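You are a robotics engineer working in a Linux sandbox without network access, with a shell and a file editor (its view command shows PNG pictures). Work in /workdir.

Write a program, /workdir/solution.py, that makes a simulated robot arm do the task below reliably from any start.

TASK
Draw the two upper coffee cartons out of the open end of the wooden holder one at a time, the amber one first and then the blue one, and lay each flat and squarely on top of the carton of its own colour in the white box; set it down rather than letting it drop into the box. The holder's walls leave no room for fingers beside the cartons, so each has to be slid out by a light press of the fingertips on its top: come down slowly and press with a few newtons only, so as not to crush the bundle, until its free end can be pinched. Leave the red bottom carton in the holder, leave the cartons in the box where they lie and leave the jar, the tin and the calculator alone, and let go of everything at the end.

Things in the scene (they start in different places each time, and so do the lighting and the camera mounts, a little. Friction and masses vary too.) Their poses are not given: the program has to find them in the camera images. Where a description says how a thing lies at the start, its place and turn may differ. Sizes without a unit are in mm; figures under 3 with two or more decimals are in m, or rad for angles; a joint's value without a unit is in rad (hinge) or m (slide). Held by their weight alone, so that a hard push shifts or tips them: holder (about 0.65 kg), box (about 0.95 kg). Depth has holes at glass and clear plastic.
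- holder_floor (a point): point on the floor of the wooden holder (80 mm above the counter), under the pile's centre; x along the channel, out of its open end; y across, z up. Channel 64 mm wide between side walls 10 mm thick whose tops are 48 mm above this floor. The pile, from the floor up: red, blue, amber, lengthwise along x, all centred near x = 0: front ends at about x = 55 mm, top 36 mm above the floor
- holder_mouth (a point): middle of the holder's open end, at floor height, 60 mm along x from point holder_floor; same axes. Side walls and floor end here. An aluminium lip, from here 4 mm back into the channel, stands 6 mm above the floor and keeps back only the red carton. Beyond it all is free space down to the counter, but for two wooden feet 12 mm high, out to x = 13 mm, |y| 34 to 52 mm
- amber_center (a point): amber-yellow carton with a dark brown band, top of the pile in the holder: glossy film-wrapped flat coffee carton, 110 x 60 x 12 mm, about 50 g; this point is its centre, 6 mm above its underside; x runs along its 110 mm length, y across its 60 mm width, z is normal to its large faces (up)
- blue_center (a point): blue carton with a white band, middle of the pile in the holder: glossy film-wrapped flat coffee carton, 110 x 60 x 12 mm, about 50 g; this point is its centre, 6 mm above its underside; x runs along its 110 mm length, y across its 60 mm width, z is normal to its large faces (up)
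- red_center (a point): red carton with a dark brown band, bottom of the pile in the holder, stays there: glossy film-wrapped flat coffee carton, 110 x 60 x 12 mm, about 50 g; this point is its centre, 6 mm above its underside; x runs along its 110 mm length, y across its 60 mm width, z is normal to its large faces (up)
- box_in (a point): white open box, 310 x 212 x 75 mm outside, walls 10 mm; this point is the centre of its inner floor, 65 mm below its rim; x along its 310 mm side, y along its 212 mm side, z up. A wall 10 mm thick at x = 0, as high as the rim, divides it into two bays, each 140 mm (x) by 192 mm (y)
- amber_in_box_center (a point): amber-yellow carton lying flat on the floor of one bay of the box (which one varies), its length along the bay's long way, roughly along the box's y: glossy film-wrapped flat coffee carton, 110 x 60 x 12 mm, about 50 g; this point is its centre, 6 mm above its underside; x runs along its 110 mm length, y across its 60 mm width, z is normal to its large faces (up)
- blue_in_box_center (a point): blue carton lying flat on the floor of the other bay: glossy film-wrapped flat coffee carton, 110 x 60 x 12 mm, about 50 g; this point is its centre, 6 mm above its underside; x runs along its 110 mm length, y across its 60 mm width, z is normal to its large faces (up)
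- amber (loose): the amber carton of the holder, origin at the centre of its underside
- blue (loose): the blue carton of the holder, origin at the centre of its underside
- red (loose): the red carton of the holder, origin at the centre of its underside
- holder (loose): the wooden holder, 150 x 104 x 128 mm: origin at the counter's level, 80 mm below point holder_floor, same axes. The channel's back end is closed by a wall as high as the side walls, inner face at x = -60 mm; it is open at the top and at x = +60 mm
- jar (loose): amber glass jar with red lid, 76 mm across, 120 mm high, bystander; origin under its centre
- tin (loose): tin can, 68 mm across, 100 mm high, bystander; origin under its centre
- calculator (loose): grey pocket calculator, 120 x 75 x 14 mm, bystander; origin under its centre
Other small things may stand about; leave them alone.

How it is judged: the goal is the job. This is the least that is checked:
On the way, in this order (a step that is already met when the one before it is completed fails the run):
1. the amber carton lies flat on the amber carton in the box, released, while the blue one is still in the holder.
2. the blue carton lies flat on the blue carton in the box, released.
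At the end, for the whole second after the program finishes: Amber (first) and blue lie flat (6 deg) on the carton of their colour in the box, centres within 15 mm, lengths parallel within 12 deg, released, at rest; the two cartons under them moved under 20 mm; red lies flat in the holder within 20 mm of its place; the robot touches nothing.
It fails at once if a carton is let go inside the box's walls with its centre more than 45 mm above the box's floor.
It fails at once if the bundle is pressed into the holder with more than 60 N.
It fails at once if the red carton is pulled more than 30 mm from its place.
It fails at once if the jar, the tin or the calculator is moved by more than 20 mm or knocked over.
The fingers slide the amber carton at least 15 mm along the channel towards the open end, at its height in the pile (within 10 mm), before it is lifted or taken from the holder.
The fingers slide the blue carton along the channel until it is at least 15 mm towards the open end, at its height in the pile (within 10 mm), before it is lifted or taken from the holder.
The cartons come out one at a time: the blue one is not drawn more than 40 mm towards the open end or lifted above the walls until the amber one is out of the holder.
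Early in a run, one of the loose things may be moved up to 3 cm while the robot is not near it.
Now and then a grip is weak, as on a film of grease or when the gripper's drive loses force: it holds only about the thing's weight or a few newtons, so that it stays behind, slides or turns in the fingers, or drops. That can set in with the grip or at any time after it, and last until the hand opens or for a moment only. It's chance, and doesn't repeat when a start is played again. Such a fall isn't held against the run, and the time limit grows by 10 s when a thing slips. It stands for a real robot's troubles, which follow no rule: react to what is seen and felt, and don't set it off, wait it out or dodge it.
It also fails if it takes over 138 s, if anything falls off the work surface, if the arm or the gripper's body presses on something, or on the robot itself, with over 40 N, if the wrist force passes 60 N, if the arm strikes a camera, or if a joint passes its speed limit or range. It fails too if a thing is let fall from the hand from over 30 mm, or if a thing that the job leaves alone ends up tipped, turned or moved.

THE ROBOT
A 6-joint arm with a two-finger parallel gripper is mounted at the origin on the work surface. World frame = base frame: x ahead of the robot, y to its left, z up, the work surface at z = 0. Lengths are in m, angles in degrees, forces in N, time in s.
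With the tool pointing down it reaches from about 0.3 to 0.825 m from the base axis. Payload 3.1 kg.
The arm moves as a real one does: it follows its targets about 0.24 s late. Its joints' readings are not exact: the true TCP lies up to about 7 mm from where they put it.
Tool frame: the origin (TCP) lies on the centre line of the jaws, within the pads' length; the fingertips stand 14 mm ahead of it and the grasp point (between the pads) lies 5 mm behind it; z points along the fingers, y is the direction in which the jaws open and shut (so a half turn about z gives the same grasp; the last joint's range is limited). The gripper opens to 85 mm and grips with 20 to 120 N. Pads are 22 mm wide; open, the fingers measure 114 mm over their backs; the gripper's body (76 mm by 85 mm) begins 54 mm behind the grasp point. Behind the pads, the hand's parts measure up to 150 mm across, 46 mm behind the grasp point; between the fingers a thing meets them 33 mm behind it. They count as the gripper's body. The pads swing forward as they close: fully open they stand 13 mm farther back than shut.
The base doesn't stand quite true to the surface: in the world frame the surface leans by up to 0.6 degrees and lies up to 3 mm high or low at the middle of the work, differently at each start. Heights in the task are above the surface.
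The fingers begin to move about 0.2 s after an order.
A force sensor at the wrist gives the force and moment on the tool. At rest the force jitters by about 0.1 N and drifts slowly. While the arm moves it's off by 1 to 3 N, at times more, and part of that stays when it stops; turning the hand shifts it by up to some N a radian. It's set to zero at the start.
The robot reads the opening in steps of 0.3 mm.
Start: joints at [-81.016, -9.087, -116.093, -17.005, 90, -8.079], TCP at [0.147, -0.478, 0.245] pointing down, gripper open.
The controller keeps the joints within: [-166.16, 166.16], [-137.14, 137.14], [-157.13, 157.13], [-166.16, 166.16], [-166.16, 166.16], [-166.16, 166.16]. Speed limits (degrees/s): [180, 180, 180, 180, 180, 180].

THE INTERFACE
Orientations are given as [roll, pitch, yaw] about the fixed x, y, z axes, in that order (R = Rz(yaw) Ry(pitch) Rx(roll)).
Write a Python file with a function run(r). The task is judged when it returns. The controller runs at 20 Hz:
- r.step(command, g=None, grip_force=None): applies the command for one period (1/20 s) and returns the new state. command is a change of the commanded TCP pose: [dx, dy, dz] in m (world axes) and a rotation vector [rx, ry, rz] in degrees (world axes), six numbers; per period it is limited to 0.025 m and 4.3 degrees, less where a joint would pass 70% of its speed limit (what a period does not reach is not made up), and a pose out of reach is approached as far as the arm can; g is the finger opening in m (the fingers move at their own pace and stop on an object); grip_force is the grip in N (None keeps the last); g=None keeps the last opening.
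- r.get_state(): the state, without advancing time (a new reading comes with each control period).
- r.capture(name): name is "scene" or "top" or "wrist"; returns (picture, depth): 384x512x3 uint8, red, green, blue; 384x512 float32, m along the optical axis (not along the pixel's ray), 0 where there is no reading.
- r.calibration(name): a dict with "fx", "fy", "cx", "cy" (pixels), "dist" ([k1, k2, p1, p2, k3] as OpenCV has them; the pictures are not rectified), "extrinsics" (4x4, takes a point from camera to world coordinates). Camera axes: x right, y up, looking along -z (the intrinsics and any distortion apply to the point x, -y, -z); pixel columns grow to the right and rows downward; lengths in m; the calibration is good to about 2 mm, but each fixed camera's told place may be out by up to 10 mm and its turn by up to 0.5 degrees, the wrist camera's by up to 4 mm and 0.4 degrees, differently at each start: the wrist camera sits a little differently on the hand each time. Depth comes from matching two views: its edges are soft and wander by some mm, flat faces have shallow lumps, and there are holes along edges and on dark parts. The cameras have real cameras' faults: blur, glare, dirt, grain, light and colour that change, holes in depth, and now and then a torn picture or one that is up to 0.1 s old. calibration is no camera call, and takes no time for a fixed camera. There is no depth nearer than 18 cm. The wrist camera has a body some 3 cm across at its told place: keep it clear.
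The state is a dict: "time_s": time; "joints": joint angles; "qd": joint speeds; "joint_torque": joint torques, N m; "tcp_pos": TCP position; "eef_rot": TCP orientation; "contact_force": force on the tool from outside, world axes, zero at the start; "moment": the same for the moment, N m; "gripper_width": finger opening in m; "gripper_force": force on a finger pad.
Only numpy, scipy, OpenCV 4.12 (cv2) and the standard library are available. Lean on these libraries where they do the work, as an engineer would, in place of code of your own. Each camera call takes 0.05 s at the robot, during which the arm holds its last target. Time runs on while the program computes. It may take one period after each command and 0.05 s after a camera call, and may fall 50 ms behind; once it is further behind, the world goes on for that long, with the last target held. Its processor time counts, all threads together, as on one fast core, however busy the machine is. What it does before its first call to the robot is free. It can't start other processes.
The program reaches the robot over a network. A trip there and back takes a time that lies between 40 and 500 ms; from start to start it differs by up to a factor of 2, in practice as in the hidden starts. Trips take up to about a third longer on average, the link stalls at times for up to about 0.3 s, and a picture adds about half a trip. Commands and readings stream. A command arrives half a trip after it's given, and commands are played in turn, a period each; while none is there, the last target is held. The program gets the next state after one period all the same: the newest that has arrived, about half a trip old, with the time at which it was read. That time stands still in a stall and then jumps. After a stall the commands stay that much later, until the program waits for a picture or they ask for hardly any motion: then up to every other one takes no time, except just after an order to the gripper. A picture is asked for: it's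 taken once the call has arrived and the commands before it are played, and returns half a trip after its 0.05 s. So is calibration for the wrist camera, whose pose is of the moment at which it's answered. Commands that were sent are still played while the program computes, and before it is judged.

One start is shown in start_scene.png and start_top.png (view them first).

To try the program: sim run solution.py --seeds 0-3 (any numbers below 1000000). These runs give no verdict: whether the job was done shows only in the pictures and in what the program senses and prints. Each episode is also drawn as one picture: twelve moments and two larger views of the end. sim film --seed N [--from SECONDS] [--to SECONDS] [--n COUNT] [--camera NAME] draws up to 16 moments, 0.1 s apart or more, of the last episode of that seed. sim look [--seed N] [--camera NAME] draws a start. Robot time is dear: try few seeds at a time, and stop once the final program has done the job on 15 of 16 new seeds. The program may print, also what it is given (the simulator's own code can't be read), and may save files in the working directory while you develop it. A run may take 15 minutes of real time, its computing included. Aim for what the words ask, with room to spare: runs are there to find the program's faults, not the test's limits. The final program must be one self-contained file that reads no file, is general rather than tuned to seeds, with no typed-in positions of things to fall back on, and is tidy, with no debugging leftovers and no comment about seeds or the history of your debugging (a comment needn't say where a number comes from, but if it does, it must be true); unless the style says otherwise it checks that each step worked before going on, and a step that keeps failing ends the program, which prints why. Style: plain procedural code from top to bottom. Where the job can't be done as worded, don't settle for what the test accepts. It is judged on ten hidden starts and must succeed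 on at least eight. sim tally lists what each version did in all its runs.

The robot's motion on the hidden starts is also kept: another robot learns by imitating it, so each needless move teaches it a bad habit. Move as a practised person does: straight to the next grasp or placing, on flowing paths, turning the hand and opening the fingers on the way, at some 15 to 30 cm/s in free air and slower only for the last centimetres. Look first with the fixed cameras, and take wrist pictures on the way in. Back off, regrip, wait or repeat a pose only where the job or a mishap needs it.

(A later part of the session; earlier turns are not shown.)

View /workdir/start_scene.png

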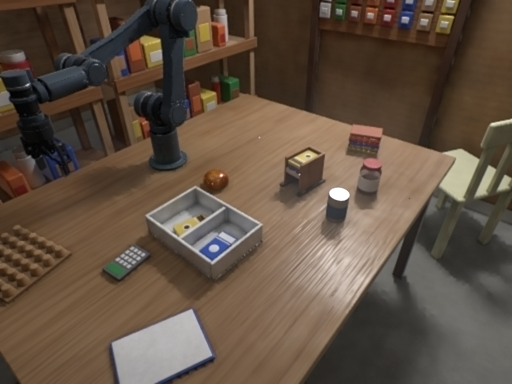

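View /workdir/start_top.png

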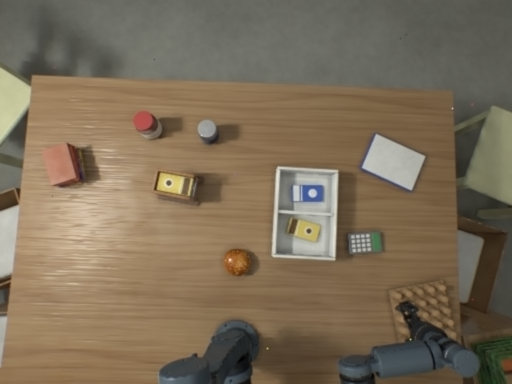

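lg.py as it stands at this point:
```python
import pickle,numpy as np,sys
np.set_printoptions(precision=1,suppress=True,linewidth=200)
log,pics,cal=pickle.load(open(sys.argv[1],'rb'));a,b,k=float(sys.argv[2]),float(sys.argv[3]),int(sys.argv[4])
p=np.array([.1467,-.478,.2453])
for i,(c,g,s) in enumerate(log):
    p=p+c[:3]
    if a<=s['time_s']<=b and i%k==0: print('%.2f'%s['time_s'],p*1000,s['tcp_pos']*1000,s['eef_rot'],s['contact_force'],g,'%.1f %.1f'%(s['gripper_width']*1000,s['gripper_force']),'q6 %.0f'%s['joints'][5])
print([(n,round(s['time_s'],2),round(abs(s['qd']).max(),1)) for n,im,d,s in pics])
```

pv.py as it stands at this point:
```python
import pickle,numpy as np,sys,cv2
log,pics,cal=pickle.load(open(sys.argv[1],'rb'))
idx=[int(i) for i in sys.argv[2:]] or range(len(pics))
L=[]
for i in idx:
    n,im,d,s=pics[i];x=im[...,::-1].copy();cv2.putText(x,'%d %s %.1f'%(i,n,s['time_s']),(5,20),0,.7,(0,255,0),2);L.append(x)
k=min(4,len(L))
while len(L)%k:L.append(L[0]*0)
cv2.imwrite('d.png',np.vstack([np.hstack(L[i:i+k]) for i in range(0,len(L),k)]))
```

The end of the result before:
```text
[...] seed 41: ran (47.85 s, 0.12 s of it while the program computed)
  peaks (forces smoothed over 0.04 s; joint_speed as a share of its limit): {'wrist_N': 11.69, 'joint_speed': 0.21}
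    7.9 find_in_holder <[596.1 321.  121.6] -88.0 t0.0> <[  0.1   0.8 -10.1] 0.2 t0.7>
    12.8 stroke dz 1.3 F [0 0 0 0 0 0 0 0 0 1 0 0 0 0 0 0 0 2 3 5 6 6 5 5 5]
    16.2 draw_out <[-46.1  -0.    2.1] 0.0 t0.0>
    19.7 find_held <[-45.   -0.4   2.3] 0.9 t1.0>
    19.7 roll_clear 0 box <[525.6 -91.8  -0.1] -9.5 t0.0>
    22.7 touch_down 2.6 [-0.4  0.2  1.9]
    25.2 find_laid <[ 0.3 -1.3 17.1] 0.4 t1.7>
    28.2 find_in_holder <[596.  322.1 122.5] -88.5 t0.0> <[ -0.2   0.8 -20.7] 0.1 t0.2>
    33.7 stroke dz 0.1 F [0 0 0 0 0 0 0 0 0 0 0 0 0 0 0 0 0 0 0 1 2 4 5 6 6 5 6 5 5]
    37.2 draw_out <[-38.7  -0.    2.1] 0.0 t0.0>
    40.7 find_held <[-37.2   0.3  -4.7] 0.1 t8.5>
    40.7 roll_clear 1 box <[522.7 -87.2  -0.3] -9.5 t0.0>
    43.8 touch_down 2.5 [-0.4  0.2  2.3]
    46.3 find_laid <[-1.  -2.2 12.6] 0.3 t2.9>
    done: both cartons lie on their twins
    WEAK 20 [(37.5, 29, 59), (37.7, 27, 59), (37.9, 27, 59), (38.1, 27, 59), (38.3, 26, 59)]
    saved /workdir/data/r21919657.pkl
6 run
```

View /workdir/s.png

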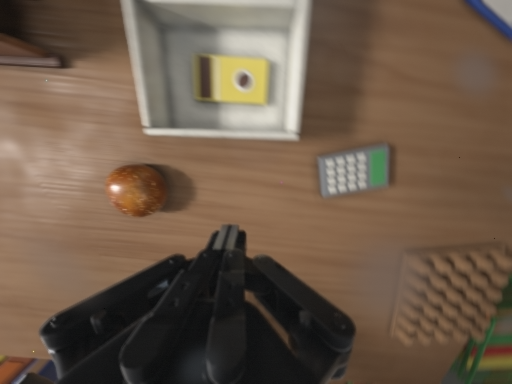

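```bash
cd /workdir; python3 lg.py data/r21908396.pkl 15.3 17.6 2; python3 lg.py data/r21908396.pkl 41.2 43.5 2;python3 lg.py data/r21908740.pkl 21.2 23.2 2; python3 pv.py data/r21908396.pkl 5 6 9 10
```

View /workdir/d.png

```text
15.30 [448.2  23.6 113.3] [448.4  23.5 112.6] [-179.9    0.    79.9] [0.4 0.4 0.1] 0.045 73.4 0.0 q6 -86
15.38 [448.2  23.6 113.3] [448.4  23.5 112.9] [-180.     0.    79.9] [0.3 0.3 0.2] 0.045 63.1 0.0 q6 -86
15.53 [448.2  23.6 113.3] [448.5  23.7 113.5] [180.  -0.  80.] [ 0.7 -0.1  0.7] 0.045 58.7 44.8 q6 -86
15.62 [448.2  23.4 113.7] [448.6  23.8 113.5] [179.9  -0.   80. ] [0.6 0.1 0.4] 0.045 58.7 44.7 q6 -86
15.72 [448.   22.5 115. ] [448.5  23.8 113.4] [180.  -0.  80.] [ 0.5  0.1 -0.4] 0.045 59.2 23.5 q6 -86
15.82 [447.6  20.2 116.8] [448.5  23.8 113.5] [180.  -0.  80.] [ 0.5  0.1 -0.3] 0.045 59.5 21.1 q6 -86
15.90 [446.7  15.  118.3] [448.5  23.8 113.5] [180.  -0.  80.] [ 0.5  0.1 -0.3] 0.045 59.5 21.0 q6 -86
16.02 [445.1   6.2 119.8] [448.3  23.8 113.3] [180.  -0.  80.] [0.7 0.3 0.6] 0.045 59.5 20.7 q6 -86
16.12 [443.   -5.9 122.3] [448.3  23.8 113.4] [180.  -0.  80.] [ 0.4  0.2 -0.3] 0.045 59.5 20.6 q6 -86
16.22 [440.5 -19.8 125.7] [448.4  23.8 113.9] [179.9  -0.   80. ] [ 0.4  0.3 -0.3] 0.045 59.5 20.5 q6 -86
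16.27 [438.  -34.1 129.5] [448.2  23.8 114.2] [179.9   0.   80. ] [ 1.2  0.2 -0.5] 0.045 59.5 20.5 q6 -86
16.41 [435.5 -48.  135.2] [447.4  23.  115.4] [-180.    -0.1   79.9] [ 1.3  0.5 -0.3] 0.045 59.5 20.4 q6 -86
16.52 [433.3 -61.3 144.9] [447.   19.7 117.1] [-180.    -0.3   80. ] [ 1.4  1.4 -0.5] 0.045 59.5 20.1 q6 -87
16.61 [433.7 -75.6 156.8] [446.6  13.9 119.1] [180.   -0.3  80.1] [ 1.   0.6 -0.9] 0.045 59.5 19.9 q6 -88
16.70 [439.9 -93.6 165.6] [445.1   6.1 121.1] [179.9  -0.2  80.3] [0.5 1.3 0.7] 0.045 59.5 19.7 q6 -89
16.82 [ 451.9 -115.6  169.9] [442.7  -8.4 124.1] [180.   -0.1  80.2] [-0.6  0.2  0.2] 0.045 59.5 19.4 q6 -91
16.92 [ 466.2 -139.4  172.2] [440.3 -22.6 127.5] [180.   -0.1  80.1] [1.2 0.3 0.1] 0.045 58.7 47.1 q6 -92
17.02 [ 480.8 -163.2  174.4] [436.3 -37.1 131.2] [-179.8   -0.1   80. ] [ 3.2  0.3 -0.4] 0.045 58.7 47.1 q6 -94
17.12 [ 495.3 -187.   176.5] [432.5 -49.  135.6] [-179.5   -0.2   80. ] [ 0.3  2.4 -2.7] 0.045 58.7 47.1 q6 -96
17.23 [ 509.9 -210.8  178.7] [432.8 -64.4 145.6] [-179.5   -0.2   80.2] [ 0.3  1.7 -0.6] 0.045 58.7 47.1 q6 -98
17.32 [ 524.4 -234.6  180.9] [437.1 -81.  155.5] [-179.7   -0.1   80.7] [-0.8  1.2 -1.6] 0.045 58.7 47.1 q6 -100
17.43 [ 537.8 -256.6  182.9] [ 446.1 -100.4  163.5] [-179.9   -0.1   81.3] [-0.9  1.4 -1.1] 0.045 58.7 47.1 q6 -103
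17.52 [ 547.1 -271.9  184.3] [ 457.5 -121.8  168.2] [-179.9   -0.1   82.2] [-0.2  1.5  0.1] 0.045 58.7 47.1 q6 -106
[('wrist', 0.9, np.float64(0.1)), ('top', 1.59, np.float64(0.1)), ('wrist', 4.25, np.float64(0.6)), ('wrist', 6.73, np.float64(0.3)), ('wrist', 14.17, np.float64(0.3)), ('wrist', 18.63, np.float64(1.5)), ('wrist', 25.35, np.float64(0.2)), ('wrist', 27.96, np.float64(0.5)), ('wrist', 35.94, np.float64(0.3)), ('wrist', 40.01, np.float64(0.6)), ('wrist', 44.86, np.float64(0.3))]
41.26 [ 396.4 -271.    37.8] [ 398.3 -273.8  121.6] [179.5   0.1  58. ] [ 0.3 -0.2 -0.4] 0.045 58.7 45.1 q6 -101
41.36 [ 396.4 -271.    34.8] [ 398.3 -273.9  103.9] [179.4   0.1  57.9] [ 0.5  0.5 -0.8] 0.045 58.7 45.1 q6 -101
41.47 [ 396.4 -271.    33.8] [ 398.2 -273.8   85.5] [179.3   0.1  57.7] [ 1.  -0.6 -0.9] 0.045 58.7 45.1 q6 -101
41.55 [ 396.4 -271.    33.8] [ 398.  -273.6   73.3] [179.3   0.1  57.6] [ 1.1 -0.3 -0.6] 0.045 58.7 45.1 q6 -101
41.64 [ 396.4 -271.    33.5] [ 397.8 -273.4   62.4] [179.2   0.1  57.6] [ 0.9 -0.5 -1.6] 0.045 58.7 45.1 q6 -100
41.77 [ 396.4 -271.    33.2] [ 397.7 -273.3   51.3] [179.2   0.2  57.5] [ 0.   0.2 -0.3] 0.045 58.7 45.1 q6 -100
41.86 [ 396.4 -271.    32.9] [ 397.5 -273.1   45.1] [179.2   0.2  57.4] [ 0.5  0.1 -0.4] 0.045 58.7 45.1 q6 -100
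41.95 [ 396.4 -271.    32.6] [ 396.9 -272.6   40.2] [179.2   0.1  57.4] [-0.3  0.6 -0.7] 0.045 58.7 45.1 q6 -100
42.06 [ 396.4 -271.    32.3] [ 396.5 -272.2   36.8] [179.2   0.1  57.3] [ 0.5  0.4 -1.2] 0.045 58.7 45.1 q6 -100
42.17 [ 396.4 -271.    32. ] [ 396.3 -272.    35.1] [179.2   0.1  57.3] [ 0.3  0.5 -0.6] 0.045 58.7 45.1 q6 -100
42.25 [ 396.4 -271.    31.7] [ 396.2 -271.9   34.4] [179.2   0.1  57.3] [ 0.7  0.2 -0.7] 0.045 58.7 45.1 q6 -100
42.37 [ 396.4 -271.    31.4] [ 396.4 -272.1   34.1] [179.1   0.2  57.3] [-0.3  0.5  2.9] 0.045 58.7 45.4 q6 -100
42.47 [ 396.4 -271.    34.1] [ 396.6 -272.2   34.1] [179.1   0.2  57.3] [-0.8  0.1  5.5] 0.069 58.7 45.7 q6 -100
42.55 [ 396.4 -271.    34.1] [ 396.8 -272.3   34.1] [179.    0.2  57.3] [-1.3 -0.1  7.2] 0.069 58.7 45.9 q6 -100
42.67 [ 396.4 -271.    34.1] [ 397.1 -272.4   34.1] [179.    0.2  57.3] [-1.6  0.2  9.3] 0.069 58.7 46.1 q6 -100
42.76 [ 396.4 -271.    34.2] [ 397.3 -272.5   34.1] [178.9   0.2  57.3] [-1.9  0.6 10.7] 0.069 58.7 46.3 q6 -100
42.87 [ 396.4 -271.    35.1] [ 397.5 -272.6   34.1] [178.9   0.2  57.3] [-1.7  0.7 12.2] 0.069 58.7 46.5 q6 -100
42.94 [ 396.4 -271.    38.6] [ 397.5 -272.6   34.1] [178.9   0.2  57.3] [-1.7  0.6 11.8] 0.069 58.7 46.4 q6 -100
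43.06 [ 396.4 -271.    46.6] [ 397.4 -272.4   33.8] [178.9   0.2  57.3] [ 1.3 -1.2  1.4] 0.069 60.1 4.6 q6 -100
43.17 [ 396.4 -271.    60. ] [ 396.3 -271.3   32.4] [179.2   0.1  57.3] [ 0.7 -0.1  0.7] 0.069 69.1 0.0 q6 -100
43.26 [ 396.4 -271.    76.9] [ 395.8 -270.8   31.8] [179.4   0.1  57.3] [ 0.8  0.2 -0.2] 0.069 69.1 0.0 q6 -100
43.37 [ 396.4 -271.    94.9] [ 396.  -270.7   32.8] [179.3   0.1  57.4] [0.7 0.5 0. ] 0.069 69.1 0.0 q6 -100
43.46 [ 396.4 -271.   112.9] [ 396.1 -270.6   34.1] [179.3   0.1  57.4] [0.9 0.1 0.1] 0.069 69.1 0.0 q6 -100
[('wrist', 0.9, np.float64(0.1)), ('top', 1.59, np.float64(0.1)), ('wrist', 4.25, np.float64(0.6)), ('wrist', 6.73, np.float64(0.3)), ('wrist', 14.17, np.float64(0.3)), ('wrist', 18.63, np.float64(1.5)), ('wrist', 25.35, np.float64(0.2)), ('wrist', 27.96, np.float64(0.5)), ('wrist', 35.94, np.float64(0.3)), ('wrist', 40.01, np.float64(0.6)), ('wrist', 44.86, np.float64(0.3))]
21.23 [ 463.6 -137.4   42.9] [ 462.7 -137.1   98.8] [-171.1   -0.3   54.3] [ 0.3  4.1 -1.1] 0.045 58.7 45.4 q6 -80
21.30 [ 463.6 -137.4   42.5] [ 462.8 -137.1   87.1] [-170.    -0.4   54.4] [ 0.3  2.2 -2.3] 0.045 58.7 45.4 q6 -80
21.40 [ 463.6 -137.4   42.4] [ 463.2 -137.1   74.1] [-168.9   -0.5   54.4] [ 2.3  1.9 -0.2] 0.045 58.7 46.5 q6 -81
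21.53 [ 463.6 -137.4   42.1] [ 466.3 -137.4   63.8] [-168.5   -0.9   54.5] [4.6 0.2 2.5] 0.045 58.7 48.2 q6 -81
21.60 [ 463.6 -137.4   41.8] [ 466.  -136.8   58.1] [-168.2   -1.    54.4] [ 2.4  4.1 -0.3] 0.045 58.7 46.4 q6 -81
21.73 [ 463.6 -137.4   41.5] [ 466.  -138.8   51.1] [-168.2   -0.6   54.6] [ 1.1  2.4 -0. ] 0.045 58.7 45.6 q6 -81
21.83 [ 463.6 -137.4   41.2] [ 465.7 -138.5   47.6] [-168.1   -0.6   54.6] [2.5 3.5 1. ] 0.045 58.7 46.6 q6 -81
21.93 [ 463.6 -137.4   40.9] [ 465.7 -138.    45.8] [-168.1   -0.7   54.6] [3.8 2.6 2. ] 0.045 58.7 47.4 q6 -81
22.03 [ 463.6 -137.4   45.1] [ 465.3 -137.3   44.4] [-168.    -0.8   54.6] [3.8 2.2 1.9] 0.045 58.7 47.5 q6 -81
22.13 [ 463.6 -137.4   45.1] [ 464.9 -136.8   43.3] [-167.9   -0.9   54.6] [4.2 3.2 2.3] 0.069 58.7 47.6 q6 -81
22.23 [ 463.6 -137.4   45.1] [ 464.6 -136.9   42.8] [-167.9   -0.8   54.6] [4.4 3.2 2.6] 0.069 58.7 47.6 q6 -81
22.32 [ 463.6 -137.4   45.1] [ 464.2 -136.9   42.2] [-167.9   -0.7   54.6] [4.2 3.3 2.5] 0.069 58.7 47.6 q6 -81
22.43 [ 463.6 -137.4   45.5] [ 464.  -136.9   41.6] [-167.9   -0.7   54.7] [3.9 3.  2.2] 0.069 58.7 47.6 q6 -81
22.52 [ 463.6 -137.4   47.6] [ 463.9 -136.9   41.4] [-167.8   -0.6   54.7] [3.8 3.  1.9] 0.069 58.7 47.5 q6 -81
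22.63 [ 463.6 -137.4   54.3] [ 463.8 -136.9   41.4] [-167.8   -0.6   54.7] [4.6 3.1 2. ] 0.069 58.7 48.0 q6 -81
22.73 [ 463.6 -137.4   66.8] [ 461.9 -136.5   40.5] [-167.5   -0.5   54.7] [ 0.7  3.6 -1.5] 0.069 66.9 0.5 q6 -81
22.82 [ 463.6 -137.4   83.5] [ 461.8 -137.1   41.6] [-167.5   -0.4   54.7] [ 1.4  3.4 -0.5] 0.069 69.1 0.0 q6 -81
22.92 [ 463.6 -137.4  101.4] [ 461.6 -137.5   42.5] [-167.6   -0.3   54.7] [ 1.5  3.3 -0.4] 0.069 69.1 0.0 q6 -81
23.03 [ 463.6 -137.4  119.3] [ 461.6 -137.6   43.6] [-167.6   -0.3   54.7] [ 1.1  3.1 -0.8] 0.069 69.1 0.0 q6 -81
23.12 [ 463.6 -137.4  135.2] [ 461.5 -137.5   45.3] [-167.7   -0.3   54.7] [ 0.8  2.9 -1.2] 0.069 69.1 0.0 q6 -81
[('wrist', 0.87, np.float64(0.1)), ('top', 1.52, np.float64(0.1)), ('wrist', 4.38, np.float64(0.4)), ('wrist', 7.12, np.float64(0.8)), ('wrist', 15.24, np.float64(0.2)), ('wrist', 19.88, np.float64(0.4)), ('wrist', 24.33, np.float64(0.3)), ('wrist', 27.18, np.float64(0.5)), ('wrist', 35.21, np.float64(0.3)), ('wrist', 40.23, np.float64(1.0)), ('wrist', 46.48, np.float64(0.7))]
```

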